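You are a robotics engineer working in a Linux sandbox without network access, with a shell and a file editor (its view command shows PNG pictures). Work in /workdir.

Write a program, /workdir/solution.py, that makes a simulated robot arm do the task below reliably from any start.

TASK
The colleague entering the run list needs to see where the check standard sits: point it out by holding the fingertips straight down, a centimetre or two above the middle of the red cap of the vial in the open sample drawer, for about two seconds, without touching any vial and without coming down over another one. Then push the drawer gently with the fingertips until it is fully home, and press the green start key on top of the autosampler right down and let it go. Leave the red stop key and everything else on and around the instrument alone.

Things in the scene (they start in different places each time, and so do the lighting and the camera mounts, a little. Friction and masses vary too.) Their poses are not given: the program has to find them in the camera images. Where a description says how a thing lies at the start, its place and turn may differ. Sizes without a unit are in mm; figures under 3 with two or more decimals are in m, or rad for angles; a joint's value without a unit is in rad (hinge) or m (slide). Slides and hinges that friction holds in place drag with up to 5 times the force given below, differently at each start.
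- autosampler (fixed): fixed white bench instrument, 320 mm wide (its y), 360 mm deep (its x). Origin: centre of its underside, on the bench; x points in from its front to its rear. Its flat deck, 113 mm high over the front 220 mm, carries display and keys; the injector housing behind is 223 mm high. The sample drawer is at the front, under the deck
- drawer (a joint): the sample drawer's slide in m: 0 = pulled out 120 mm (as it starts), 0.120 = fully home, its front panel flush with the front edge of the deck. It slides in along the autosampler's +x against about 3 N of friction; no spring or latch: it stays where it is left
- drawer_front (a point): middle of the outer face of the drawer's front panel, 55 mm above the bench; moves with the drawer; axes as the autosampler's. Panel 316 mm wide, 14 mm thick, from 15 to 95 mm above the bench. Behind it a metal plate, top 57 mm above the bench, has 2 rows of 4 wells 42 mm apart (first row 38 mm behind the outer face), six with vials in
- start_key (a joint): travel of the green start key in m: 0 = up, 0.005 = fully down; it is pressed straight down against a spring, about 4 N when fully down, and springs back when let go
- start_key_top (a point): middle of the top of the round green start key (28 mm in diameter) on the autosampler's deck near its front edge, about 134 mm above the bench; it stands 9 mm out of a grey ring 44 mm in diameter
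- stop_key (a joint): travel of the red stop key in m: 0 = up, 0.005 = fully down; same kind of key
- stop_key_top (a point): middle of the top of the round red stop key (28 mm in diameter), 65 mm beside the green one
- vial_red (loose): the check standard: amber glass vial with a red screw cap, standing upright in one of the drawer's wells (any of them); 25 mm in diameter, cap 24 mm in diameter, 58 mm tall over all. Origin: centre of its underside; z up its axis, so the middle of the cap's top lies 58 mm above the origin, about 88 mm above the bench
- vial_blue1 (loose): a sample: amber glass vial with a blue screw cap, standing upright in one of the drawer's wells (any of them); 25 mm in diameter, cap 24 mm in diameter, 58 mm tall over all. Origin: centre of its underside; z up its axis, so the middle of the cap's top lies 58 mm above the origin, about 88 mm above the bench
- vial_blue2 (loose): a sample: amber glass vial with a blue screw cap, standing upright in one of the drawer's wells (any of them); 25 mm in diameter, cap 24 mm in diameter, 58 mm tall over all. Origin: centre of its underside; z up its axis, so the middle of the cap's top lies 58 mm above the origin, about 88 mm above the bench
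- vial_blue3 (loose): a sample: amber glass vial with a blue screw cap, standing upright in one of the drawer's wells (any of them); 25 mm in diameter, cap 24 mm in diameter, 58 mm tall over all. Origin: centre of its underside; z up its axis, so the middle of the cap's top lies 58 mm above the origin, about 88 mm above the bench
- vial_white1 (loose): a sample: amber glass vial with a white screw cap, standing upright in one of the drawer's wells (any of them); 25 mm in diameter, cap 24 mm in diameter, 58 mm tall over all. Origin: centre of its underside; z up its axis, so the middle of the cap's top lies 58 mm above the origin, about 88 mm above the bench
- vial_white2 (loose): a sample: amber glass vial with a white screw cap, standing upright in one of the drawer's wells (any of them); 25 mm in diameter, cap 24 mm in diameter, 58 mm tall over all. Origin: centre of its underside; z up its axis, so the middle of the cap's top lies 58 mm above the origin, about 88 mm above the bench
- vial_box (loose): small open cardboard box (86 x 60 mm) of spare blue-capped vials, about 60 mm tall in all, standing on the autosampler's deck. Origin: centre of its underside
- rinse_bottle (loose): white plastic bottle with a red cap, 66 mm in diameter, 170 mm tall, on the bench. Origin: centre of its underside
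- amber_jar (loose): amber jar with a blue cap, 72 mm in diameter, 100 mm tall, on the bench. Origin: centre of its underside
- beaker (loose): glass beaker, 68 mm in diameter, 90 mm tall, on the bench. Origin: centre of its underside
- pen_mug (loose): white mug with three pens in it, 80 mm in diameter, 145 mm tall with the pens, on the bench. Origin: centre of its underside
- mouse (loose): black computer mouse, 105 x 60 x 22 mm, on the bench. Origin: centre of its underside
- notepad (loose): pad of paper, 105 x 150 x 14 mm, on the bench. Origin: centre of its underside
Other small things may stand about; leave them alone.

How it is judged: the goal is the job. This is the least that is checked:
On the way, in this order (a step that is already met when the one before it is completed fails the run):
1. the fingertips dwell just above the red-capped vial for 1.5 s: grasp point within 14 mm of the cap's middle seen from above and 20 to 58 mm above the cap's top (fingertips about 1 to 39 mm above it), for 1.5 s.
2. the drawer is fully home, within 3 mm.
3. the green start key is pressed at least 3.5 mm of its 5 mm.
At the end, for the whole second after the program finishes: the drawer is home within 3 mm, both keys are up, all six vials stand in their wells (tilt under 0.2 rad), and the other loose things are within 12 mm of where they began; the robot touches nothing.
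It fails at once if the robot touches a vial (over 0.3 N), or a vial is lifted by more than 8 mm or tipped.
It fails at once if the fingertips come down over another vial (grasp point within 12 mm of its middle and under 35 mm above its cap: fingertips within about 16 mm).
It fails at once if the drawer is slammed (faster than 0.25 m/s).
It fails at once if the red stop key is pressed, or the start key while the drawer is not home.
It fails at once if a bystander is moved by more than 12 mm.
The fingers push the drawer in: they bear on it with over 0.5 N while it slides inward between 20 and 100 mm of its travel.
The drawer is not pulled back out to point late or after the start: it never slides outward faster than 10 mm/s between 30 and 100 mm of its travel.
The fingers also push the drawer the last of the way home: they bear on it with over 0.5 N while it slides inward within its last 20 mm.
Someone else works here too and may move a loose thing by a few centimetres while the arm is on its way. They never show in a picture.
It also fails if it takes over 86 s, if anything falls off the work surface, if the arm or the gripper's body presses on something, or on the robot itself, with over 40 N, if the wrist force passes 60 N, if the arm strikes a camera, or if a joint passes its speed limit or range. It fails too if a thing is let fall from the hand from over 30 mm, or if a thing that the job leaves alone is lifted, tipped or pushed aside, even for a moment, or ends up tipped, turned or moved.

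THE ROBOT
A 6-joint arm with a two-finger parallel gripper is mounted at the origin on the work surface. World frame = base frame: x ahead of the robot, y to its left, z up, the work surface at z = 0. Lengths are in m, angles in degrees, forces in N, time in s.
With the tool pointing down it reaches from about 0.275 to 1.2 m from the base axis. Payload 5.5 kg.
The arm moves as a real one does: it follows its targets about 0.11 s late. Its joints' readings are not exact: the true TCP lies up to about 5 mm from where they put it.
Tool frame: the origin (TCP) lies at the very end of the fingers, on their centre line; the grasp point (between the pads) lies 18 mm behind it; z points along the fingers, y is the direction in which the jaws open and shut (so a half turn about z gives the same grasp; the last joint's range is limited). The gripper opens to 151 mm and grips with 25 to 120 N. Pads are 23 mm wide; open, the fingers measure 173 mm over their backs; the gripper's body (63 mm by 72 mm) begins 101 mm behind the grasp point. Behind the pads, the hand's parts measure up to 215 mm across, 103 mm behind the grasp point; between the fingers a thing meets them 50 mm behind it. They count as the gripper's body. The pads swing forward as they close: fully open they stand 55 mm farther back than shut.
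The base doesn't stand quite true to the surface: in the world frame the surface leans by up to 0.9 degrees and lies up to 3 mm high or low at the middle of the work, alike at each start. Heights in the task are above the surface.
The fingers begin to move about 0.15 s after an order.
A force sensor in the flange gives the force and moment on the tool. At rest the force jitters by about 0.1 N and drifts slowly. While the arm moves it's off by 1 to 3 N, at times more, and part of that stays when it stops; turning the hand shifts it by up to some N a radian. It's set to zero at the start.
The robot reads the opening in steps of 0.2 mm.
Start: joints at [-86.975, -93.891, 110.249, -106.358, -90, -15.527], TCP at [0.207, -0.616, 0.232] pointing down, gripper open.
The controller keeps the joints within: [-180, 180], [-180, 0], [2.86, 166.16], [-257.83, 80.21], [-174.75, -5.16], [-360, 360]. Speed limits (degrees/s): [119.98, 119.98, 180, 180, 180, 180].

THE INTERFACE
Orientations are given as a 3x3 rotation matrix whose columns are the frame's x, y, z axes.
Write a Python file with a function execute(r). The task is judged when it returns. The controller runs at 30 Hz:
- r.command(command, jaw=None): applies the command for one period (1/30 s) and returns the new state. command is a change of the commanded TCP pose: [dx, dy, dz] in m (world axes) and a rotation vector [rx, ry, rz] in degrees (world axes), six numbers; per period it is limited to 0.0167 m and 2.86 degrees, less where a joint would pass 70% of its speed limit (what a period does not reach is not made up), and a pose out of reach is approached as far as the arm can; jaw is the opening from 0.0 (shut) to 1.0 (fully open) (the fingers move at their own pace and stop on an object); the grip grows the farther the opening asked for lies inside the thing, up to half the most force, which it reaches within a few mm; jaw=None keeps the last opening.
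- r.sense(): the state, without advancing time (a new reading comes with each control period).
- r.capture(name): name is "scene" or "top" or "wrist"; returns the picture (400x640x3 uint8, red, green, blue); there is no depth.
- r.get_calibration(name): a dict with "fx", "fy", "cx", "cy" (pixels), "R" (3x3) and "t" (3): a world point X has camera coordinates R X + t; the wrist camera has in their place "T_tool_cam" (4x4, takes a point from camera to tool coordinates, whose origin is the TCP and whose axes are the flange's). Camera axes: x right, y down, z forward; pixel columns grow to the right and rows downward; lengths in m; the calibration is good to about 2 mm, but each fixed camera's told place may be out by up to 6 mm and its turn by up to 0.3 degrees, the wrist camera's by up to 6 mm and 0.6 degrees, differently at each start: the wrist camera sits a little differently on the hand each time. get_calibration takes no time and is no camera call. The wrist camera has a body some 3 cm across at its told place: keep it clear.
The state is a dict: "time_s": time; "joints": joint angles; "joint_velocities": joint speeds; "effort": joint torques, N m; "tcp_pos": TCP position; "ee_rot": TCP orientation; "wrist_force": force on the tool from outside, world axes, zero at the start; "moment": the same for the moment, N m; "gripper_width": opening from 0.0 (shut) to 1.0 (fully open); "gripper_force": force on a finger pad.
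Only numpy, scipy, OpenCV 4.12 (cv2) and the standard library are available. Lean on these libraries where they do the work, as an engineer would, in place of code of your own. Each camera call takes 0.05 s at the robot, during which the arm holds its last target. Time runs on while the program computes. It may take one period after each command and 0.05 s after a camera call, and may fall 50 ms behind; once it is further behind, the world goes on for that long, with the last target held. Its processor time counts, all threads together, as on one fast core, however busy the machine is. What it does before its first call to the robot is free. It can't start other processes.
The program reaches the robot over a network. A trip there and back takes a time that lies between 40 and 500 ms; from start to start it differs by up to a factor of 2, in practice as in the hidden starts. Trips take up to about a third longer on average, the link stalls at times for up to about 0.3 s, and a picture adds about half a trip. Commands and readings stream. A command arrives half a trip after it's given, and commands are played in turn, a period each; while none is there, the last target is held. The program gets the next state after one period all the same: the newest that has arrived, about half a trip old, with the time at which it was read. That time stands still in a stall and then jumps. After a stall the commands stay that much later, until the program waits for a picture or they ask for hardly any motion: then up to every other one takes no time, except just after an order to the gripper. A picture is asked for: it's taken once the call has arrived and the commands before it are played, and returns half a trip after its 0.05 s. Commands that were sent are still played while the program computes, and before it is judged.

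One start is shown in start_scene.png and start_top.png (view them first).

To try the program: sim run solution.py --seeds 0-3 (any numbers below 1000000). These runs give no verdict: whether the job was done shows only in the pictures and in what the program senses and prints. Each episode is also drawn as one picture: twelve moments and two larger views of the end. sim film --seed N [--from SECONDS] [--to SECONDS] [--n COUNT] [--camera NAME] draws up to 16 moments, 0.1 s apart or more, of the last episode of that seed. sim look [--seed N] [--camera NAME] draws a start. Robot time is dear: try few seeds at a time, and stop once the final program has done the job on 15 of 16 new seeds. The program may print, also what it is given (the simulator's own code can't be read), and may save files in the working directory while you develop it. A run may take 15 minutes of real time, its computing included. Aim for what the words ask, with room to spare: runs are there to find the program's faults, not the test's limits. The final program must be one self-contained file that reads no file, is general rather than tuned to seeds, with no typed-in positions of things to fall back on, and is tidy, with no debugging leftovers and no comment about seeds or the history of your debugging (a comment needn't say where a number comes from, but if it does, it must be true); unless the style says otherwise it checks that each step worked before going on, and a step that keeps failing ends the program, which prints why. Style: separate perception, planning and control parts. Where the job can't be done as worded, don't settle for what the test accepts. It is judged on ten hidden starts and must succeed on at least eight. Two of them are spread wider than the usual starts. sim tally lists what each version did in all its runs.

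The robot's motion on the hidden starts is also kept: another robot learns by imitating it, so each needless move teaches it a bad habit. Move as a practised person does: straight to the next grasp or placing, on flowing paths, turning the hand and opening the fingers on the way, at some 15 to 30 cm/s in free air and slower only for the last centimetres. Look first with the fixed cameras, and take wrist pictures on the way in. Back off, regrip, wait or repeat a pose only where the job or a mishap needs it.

View /workdir/start_scene.png

View /workdir/start_top.png

```bash
cd /workdir; ls -la; sim --help; sim run --help; sim look --help; sim film --help; nproc; python3 -c "import matplotlib; print(matplotlib.__version__)"
```

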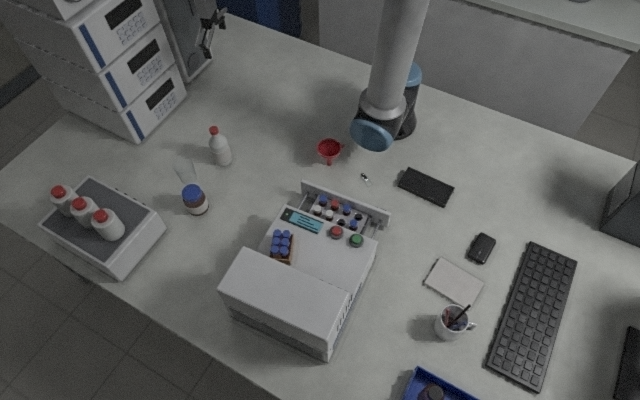

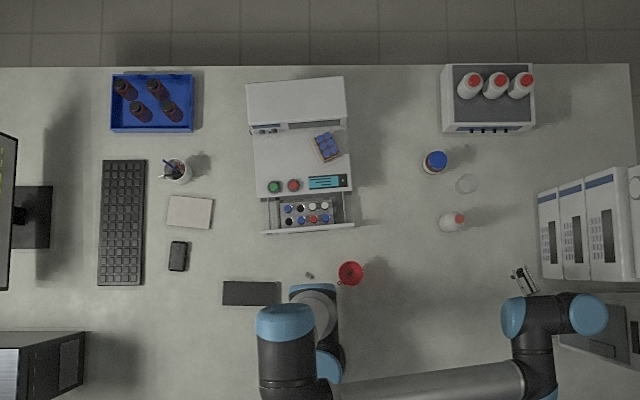

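```text
total 696
drwxr-xr-x  3 agent agent   4096 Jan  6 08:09 .
drwxr-xr-x 23 root  root    4096 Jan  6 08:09 ..
drwxr-xr-x  2 agent agent   4096 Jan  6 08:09 pics
-rw-r--r--  1 agent agent 357953 Jan  1  1970 start_scene.png
-rw-r--r--  1 agent agent 337094 Jan  1  1970 start_top.png
usage: sim [-h] {run,look,film,tally} ...

positional arguments:
  {run,look,film,tally}

options:
  -h, --help            show this help message and exit
usage: sim run [-h] [--seeds SEEDS] [--film] program

positional arguments:
  program

options:
  -h, --help     show this help message and exit
  --seeds SEEDS
  --film
usage: sim look [-h] [--seed SEED] [--camera CAMERA]

options:
  -h, --help       show this help message and exit
  --seed SEED
  --camera CAMERA
usage: sim film [-h] [--seed SEED] [--from START] [--to STOP] [--n N]
                [--camera CAMERA]

options:
  -h, --help       show this help message and exit
  --seed SEED
  --from START
  --to STOP
  --n N
  --camera CAMERA
4
Traceback (most recent call last):
  File "<string>", line 1, in <module>
    import matplotlib; print(matplotlib.__version__)
    ^^^^^^^^^^^^^^^^^
ModuleNotFoundError: No module named 'matplotlib'
```

```bash
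cd /workdir; mkdir -p dev data; cat > dev/grab.py <<'E'
import numpy as np, cv2, pickle, time, os
def execute(r):
    d={'state':r.sense()}
    for n in ('scene','top','wrist'):
        d[n]=r.capture(n); d['c_'+n]=r.get_calibration(n)
        print(n,d['c_'+n], r.sense()['time_s'])
    print(d['state'])
    k=len([f for f in os.listdir('/workdir/data') if f.startswith('g')])
    pickle.dump(d,open('/workdir/data/g%02d.pkl'%k,'wb'))
E
sim run dev/grab.py --seeds 0-1; ls data pics; sim look --seed 2; sim look --seed 3 --camera top; sim tally
```

```text
seed 0: ran (2.63 s)
  peaks (forces smoothed over 0.04 s; joint_speed as a share of its limit): {'wrist_N': 0.03, 'joint_speed': 0.0}
  printed:
    scene {'fx': 448.92873567219846, 'fy': 448.92873567219846, 'cx': 321.3854888780387, 'cy': 197.53415709098283, 'R': array([[-0.53615925,  0.8440681 ,  0.00907155],
           [ 0.72426971,  0.46552888, -0.50864157],
           [-0.43355119, -0.26614264, -0.86093058]]), 't': array([ 0.29256915, -0.30679236,  1.74892262])} 0.2667
    top {'fx': 537.8039184301899, 'fy': 537.8039184301899, 'cx': 329.81181811713196, 'cy': 199.58696353235766, 'R': array([[-0.00732739, -0.99996963,  0.00265658],
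           [-0.99419751,  0.00699993, -0.10734199],
           [ 0.10732014, -0.0034277 , -0.99421861]]), 't': array([-0.03817281,  0.5336366 ,  1.83231093])} 0.7667
    wrist {'fx': 388.7163892392061, 'fy': 388.7163892392061, 'cx': 321.37407646293326, 'cy': 202.07308545179455, 'T_tool_cam': array([[-4.68403889e-04, -9.31886069e-01, -3.62750788e-01,
             9.98242584e-02],
           [ 9.99999791e-01, -2.75052762e-04, -5.84660216e-04,
             9.35495127e-03],
           [ 4.45061105e-04, -3.62750986e-01,  9.31886004e-01,
            -2.22719397e-01],
           [ 0.00000000e+00,  0.00000000e+00,  0.00000000e+00,
             1.00000000e+00]])} 1.2083
    {'time_s': 0.0, 'joints': array([ -86.97519411,  -93.89069344,  110.24891194, -106.35808962,
            -90.00013163,  -15.52765636]), 'joint_velocities': array([ 0.11699556, -0.04121813, -0.19198238, -0.06149992, -0.14475154,
           -0.02435332]), 'effort': array([ 3.46366909e-01, -4.05096582e+01, -4.71416300e+01, -4.52219938e+00,
            3.11474434e-02,  6.13688473e-03]), 'tcp_pos': array([ 0.20680496, -0.61623657,  0.23200747]), 'ee_rot': array([[ 3.18172845e-01, -9.48032721e-01, -2.41286067e-06],
           [-9.48032721e-01, -3.18172845e-01,  2.12504265e-06],
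           [-2.78231671e-06,  1.61134000e-06, -1.00000000e+00]]), 'wrist_force': array([0., 0., 0.]), 'moment': array([-6.06161435e-05, -8.52888504e-04,  5.15921126e-04]), 'gripper_force': 0.0, 'gripper_width': 0.9994827586206897}
seed 1: ran (2.21 s)
  peaks (forces smoothed over 0.04 s; joint_speed as a share of its limit): {'wrist_N': 0.03, 'joint_speed': 0.0}
  printed:
    scene {'fx': 448.92873567219846, 'fy': 448.92873567219846, 'cx': 321.3854888780387, 'cy': 197.53415709098283, 'R': array([[-0.50424309,  0.86353391,  0.00693511],
           [ 0.74145286,  0.4370454 , -0.50915516],
           [-0.4427037 , -0.25159592, -0.86064681]]), 't': array([ 0.27221703, -0.32736276,  1.716403  ])} 0.225
    top {'fx': 537.8039184301899, 'fy': 537.8039184301899, 'cx': 329.81181811713196, 'cy': 199.58696353235766, 'R': array([[-2.00844889e-02, -9.99794931e-01, -2.59031957e-03],
           [-9.93399922e-01,  2.02485312e-02, -1.12900803e-01],
           [ 1.12930101e-01,  3.05668336e-04, -9.93602888e-01]]), 't': array([-0.01373192,  0.52921295,  1.85239343])} 0.5083
    wrist {'fx': 388.7163892392061, 'fy': 388.7163892392061, 'cx': 321.37407646293326, 'cy': 202.07308545179455, 'T_tool_cam': array([[-4.68403889e-04, -9.31886069e-01, -3.62750788e-01,
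             9.98235332e-02],
           [ 9.99999791e-01, -2.75052762e-04, -5.84660216e-04,
             9.35262529e-03],
           [ 4.45061105e-04, -3.62750986e-01,  9.31886004e-01,
            -2.22711293e-01],
           [ 0.00000000e+00,  0.00000000e+00,  0.00000000e+00,
             1.00000000e+00]])} 0.8333
    {'time_s': 0.0, 'joints': array([ -86.97495342,  -93.89047286,  110.24857628, -106.3583292 ,
            -90.00006364,  -15.52701972]), 'joint_velocities': array([-0.00761042,  0.0466204 , -0.16540607,  0.00599438,  0.201988  ,
            0.13287081]), 'effort': array([ 3.49730306e-01, -4.05299967e+01, -4.71339535e+01, -4.51989603e+00,
            4.82865667e-02,  1.43762879e-02]), 'tcp_pos': array([ 0.2068083 , -0.61624082,  0.23200948]), 'ee_rot': array([[ 3.18166294e-01, -9.48034920e-01, -9.01177455e-07],
           [-9.48034920e-01, -3.18166294e-01, -3.99375467e-06],
           [ 3.49949460e-06,  2.12502582e-06, -1.00000000e+00]]), 'wrist_force': array([0., 0., 0.]), 'moment': array([0.00988546, 0.00658993, 0.00372495]), 'gripper_force': 0.0, 'gripper_width': 0.9994827586206897}
2 run
data:
g00.pkl
g01.pkl

pics:
picture: /workdir/pics/look_1.png
picture: /workdir/pics/look_2.png
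version 1, dev/grab.py: 2 runs, on seeds 0-1; peak wrist force 0 N, highest fall 0 mm, largest shift of a thing to be left alone 0 mm
The program as it stands hasn't run.
```

```bash
cd /workdir; for s in 4 5 6 7 8 9 10 11 12 13; do sim look --seed $s --camera top; done; python3 -c "
import cv2,pickle,numpy as np
print(cv2.imread('pics/look_1.png').shape,cv2.imread('pics/look_2.png').shape)
d=pickle.load(open('data/g00.pkl','rb'));e=pickle.load(open('data/g01.pkl','rb'))
cv2.imwrite('pics/a.png',np.vstack([np.hstack([x[n] for n in ('scene','top','wrist')]) for x in (d,e)])[...,::-1])
ims=[cv2.imread('pics/look_%d.png'%i) for i in range(2,13)]
ims=[cv2.resize(i,(640,400)) for i in ims]; ims.append(cv2.imread('start_top.png'))
cv2.imwrite('pics/b.png',np.vstack([np.hstack(ims[i*3:i*3+3]) for i in range(4)]))
"
```

View /workdir/pics/a.png

View /workdir/pics/b.png

```text
picture: /workdir/pics/look_3.png
picture: /workdir/pics/look_4.png
picture: /workdir/pics/look_5.png
picture: /workdir/pics/look_6.png
picture: /workdir/pics/look_7.png
picture: /workdir/pics/look_8.png
picture: /workdir/pics/look_9.png
picture: /workdir/pics/look_10.png
picture: /workdir/pics/look_11.png
picture: /workdir/pics/look_12.png
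(400, 640, 3) (400, 640, 3)
```

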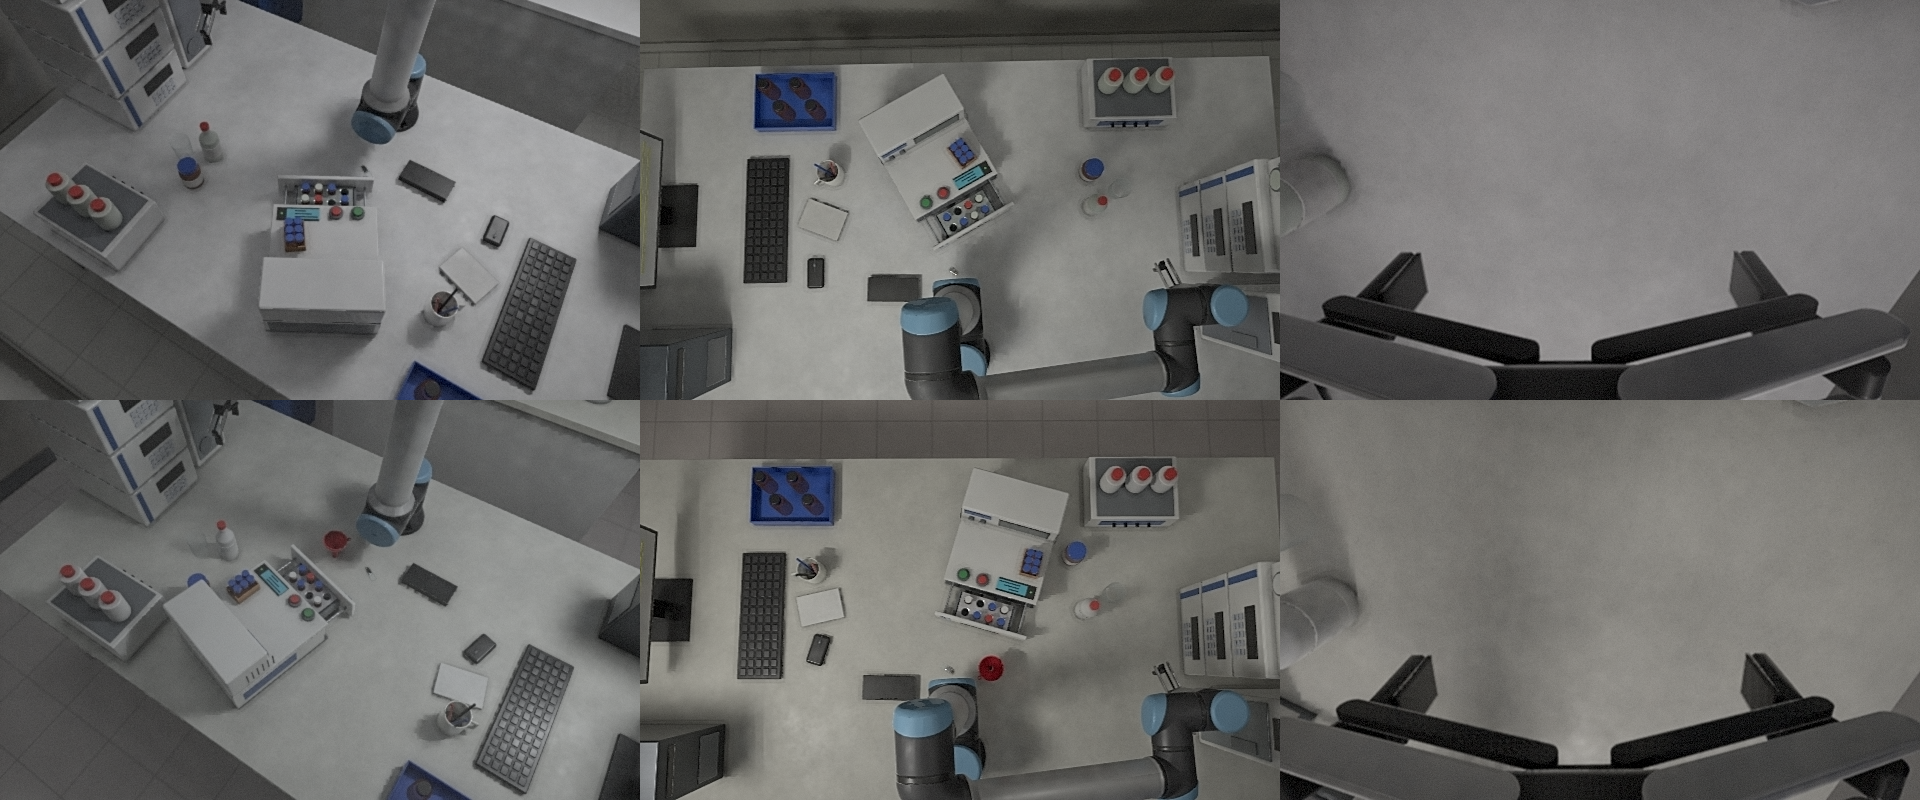

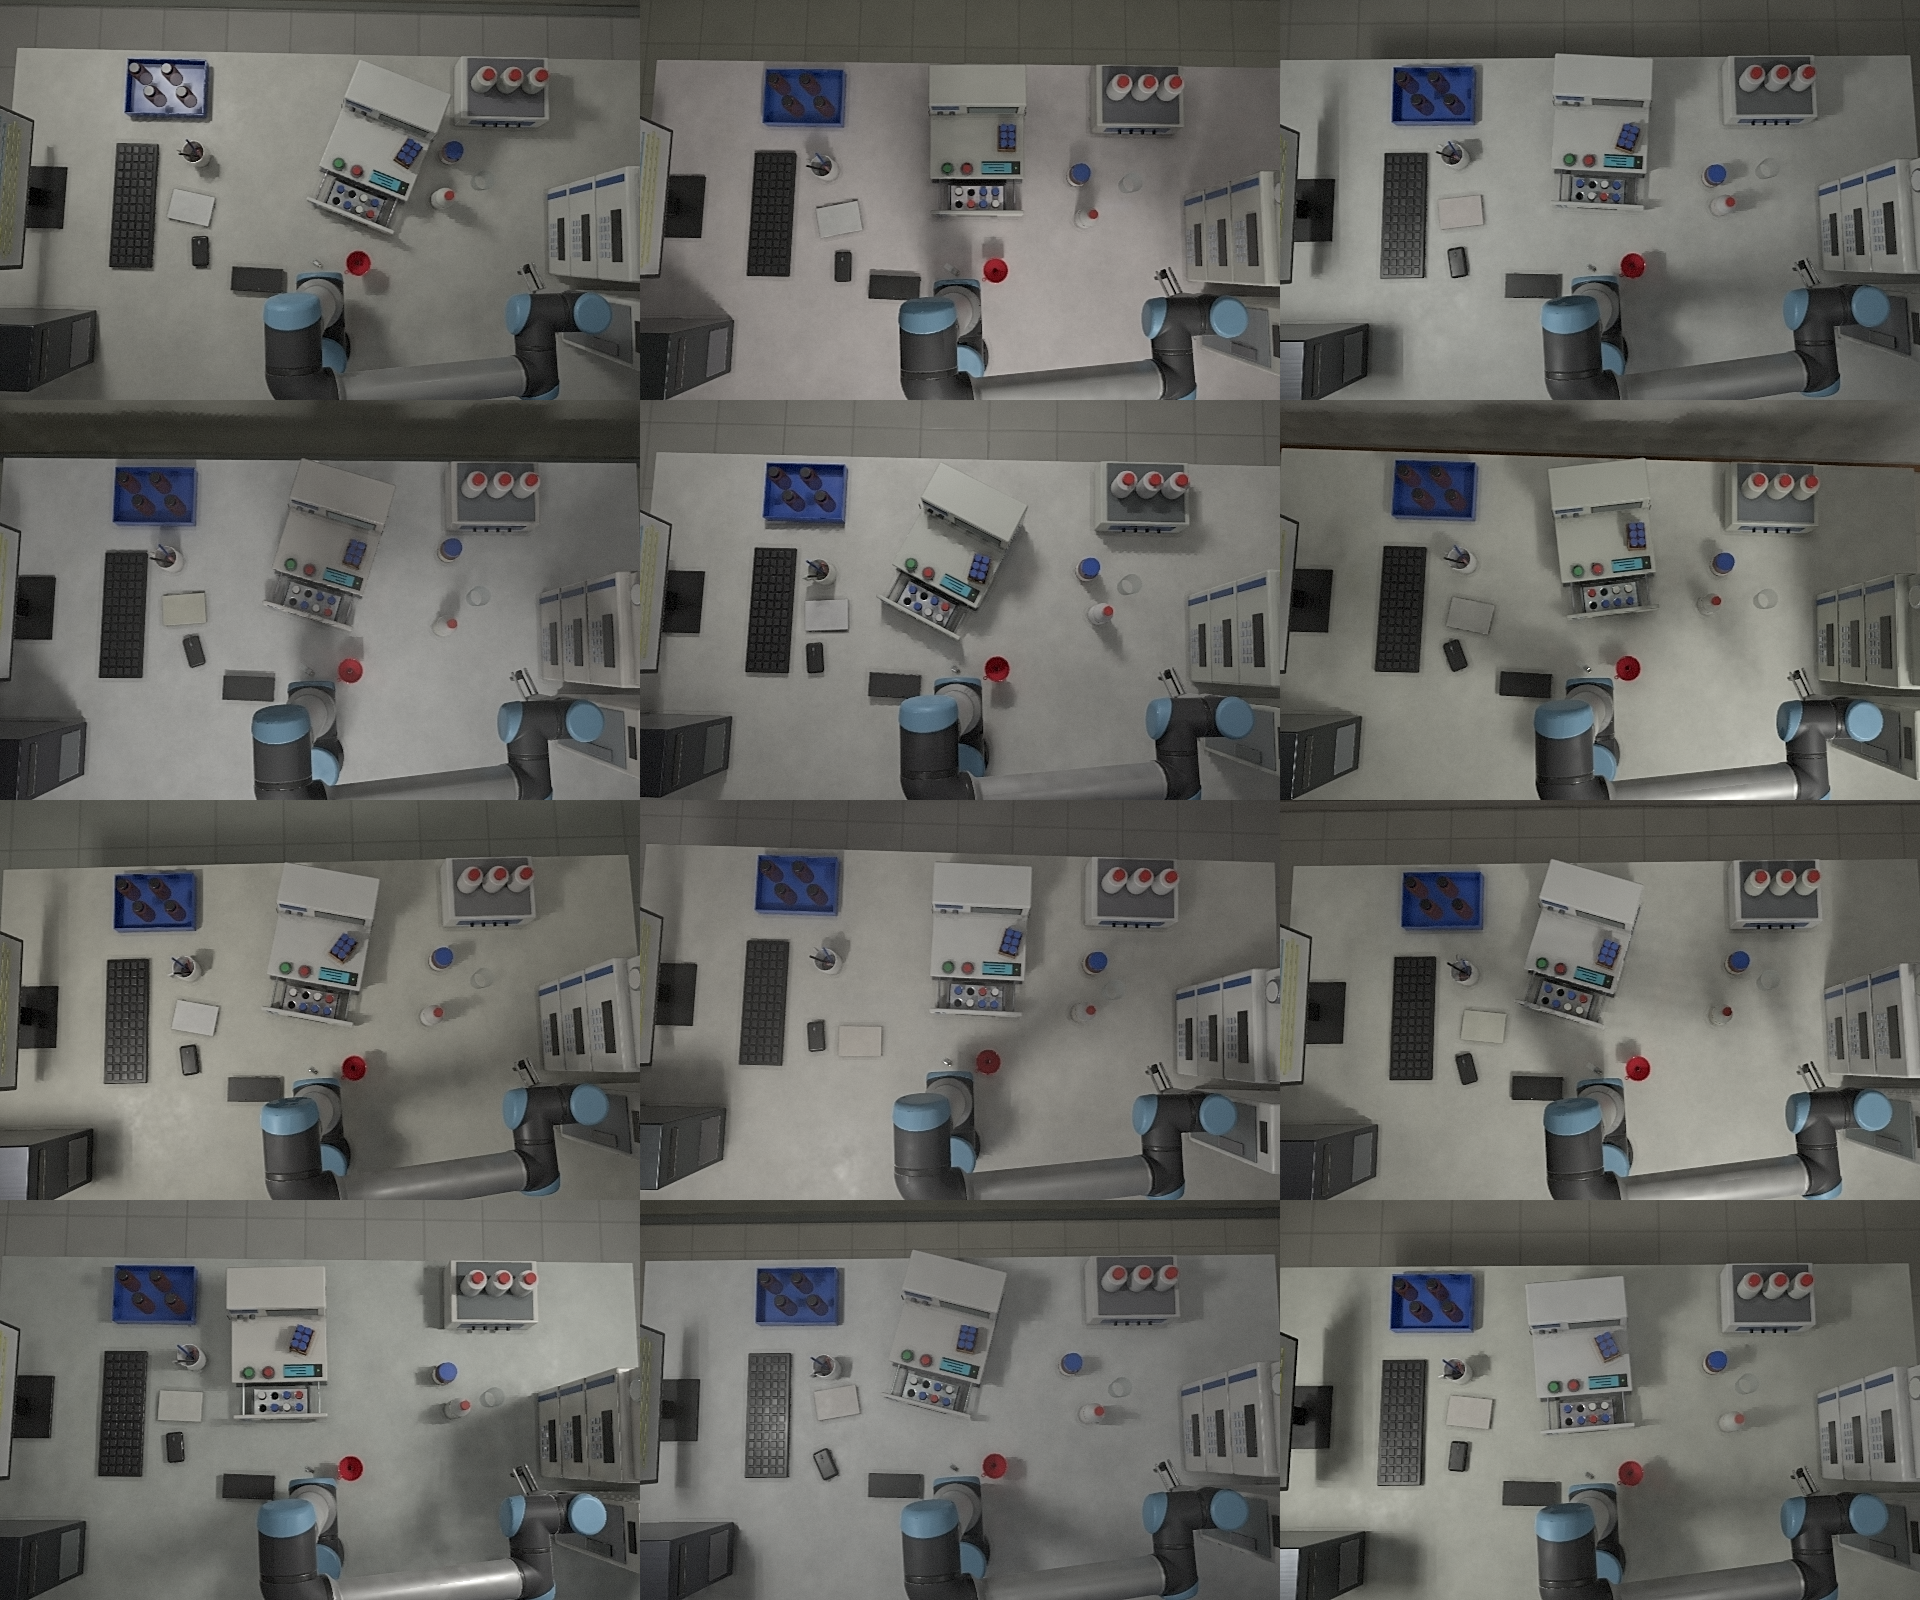

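```bash
cd /workdir; cat > dev/u.py <<'E'
import numpy as np,cv2,pickle
def rect(im,c,z,x0,x1,y0,y1,res=0.0005):
    xs=np.arange(x1,x0,-res); ys=np.arange(y1,y0,-res)
    X,Y=np.meshgrid(xs,ys,indexing='ij')
    P=np.stack([X,Y,np.full_like(X,z)],-1)@c['R'].T+c['t']
    u=(c['fx']*P[...,0]/P[...,2]+c['cx']).astype('f4');v=(c['fy']*P[...,1]/P[...,2]+c['cy']).astype('f4')
    return cv2.remap(im,u,v,cv2.INTER_CUBIC)
E
python3 -c "
import sys;sys.path.append('dev')
from u import *
rows=[]
for k in (0,1):
  d=pickle.load(open('data/g%02d.pkl'%k,'rb'))
  print(-d['c_top']['R'].T@d['c_top']['t'],-d['c_scene']['R'].T@d['c_scene']['t'])
  rows.append(np.hstack([rect(d[n],d['c_'+n],0.12,0.2,0.7,-0.3,0.2,0.0007) for n in ('top','scene')]))
cv2.imwrite('pics/a.png',np.vstack(rows)[...,::-1])
"
```

View /workdir/pics/a.png

```text
[ 0.31625333 -0.02501111  1.90025646] [1.13984558 0.33984374 1.30865047]
[ 0.33361662 -0.03562646  1.87910065] [1.13731156 0.36133529 1.34699955]
```

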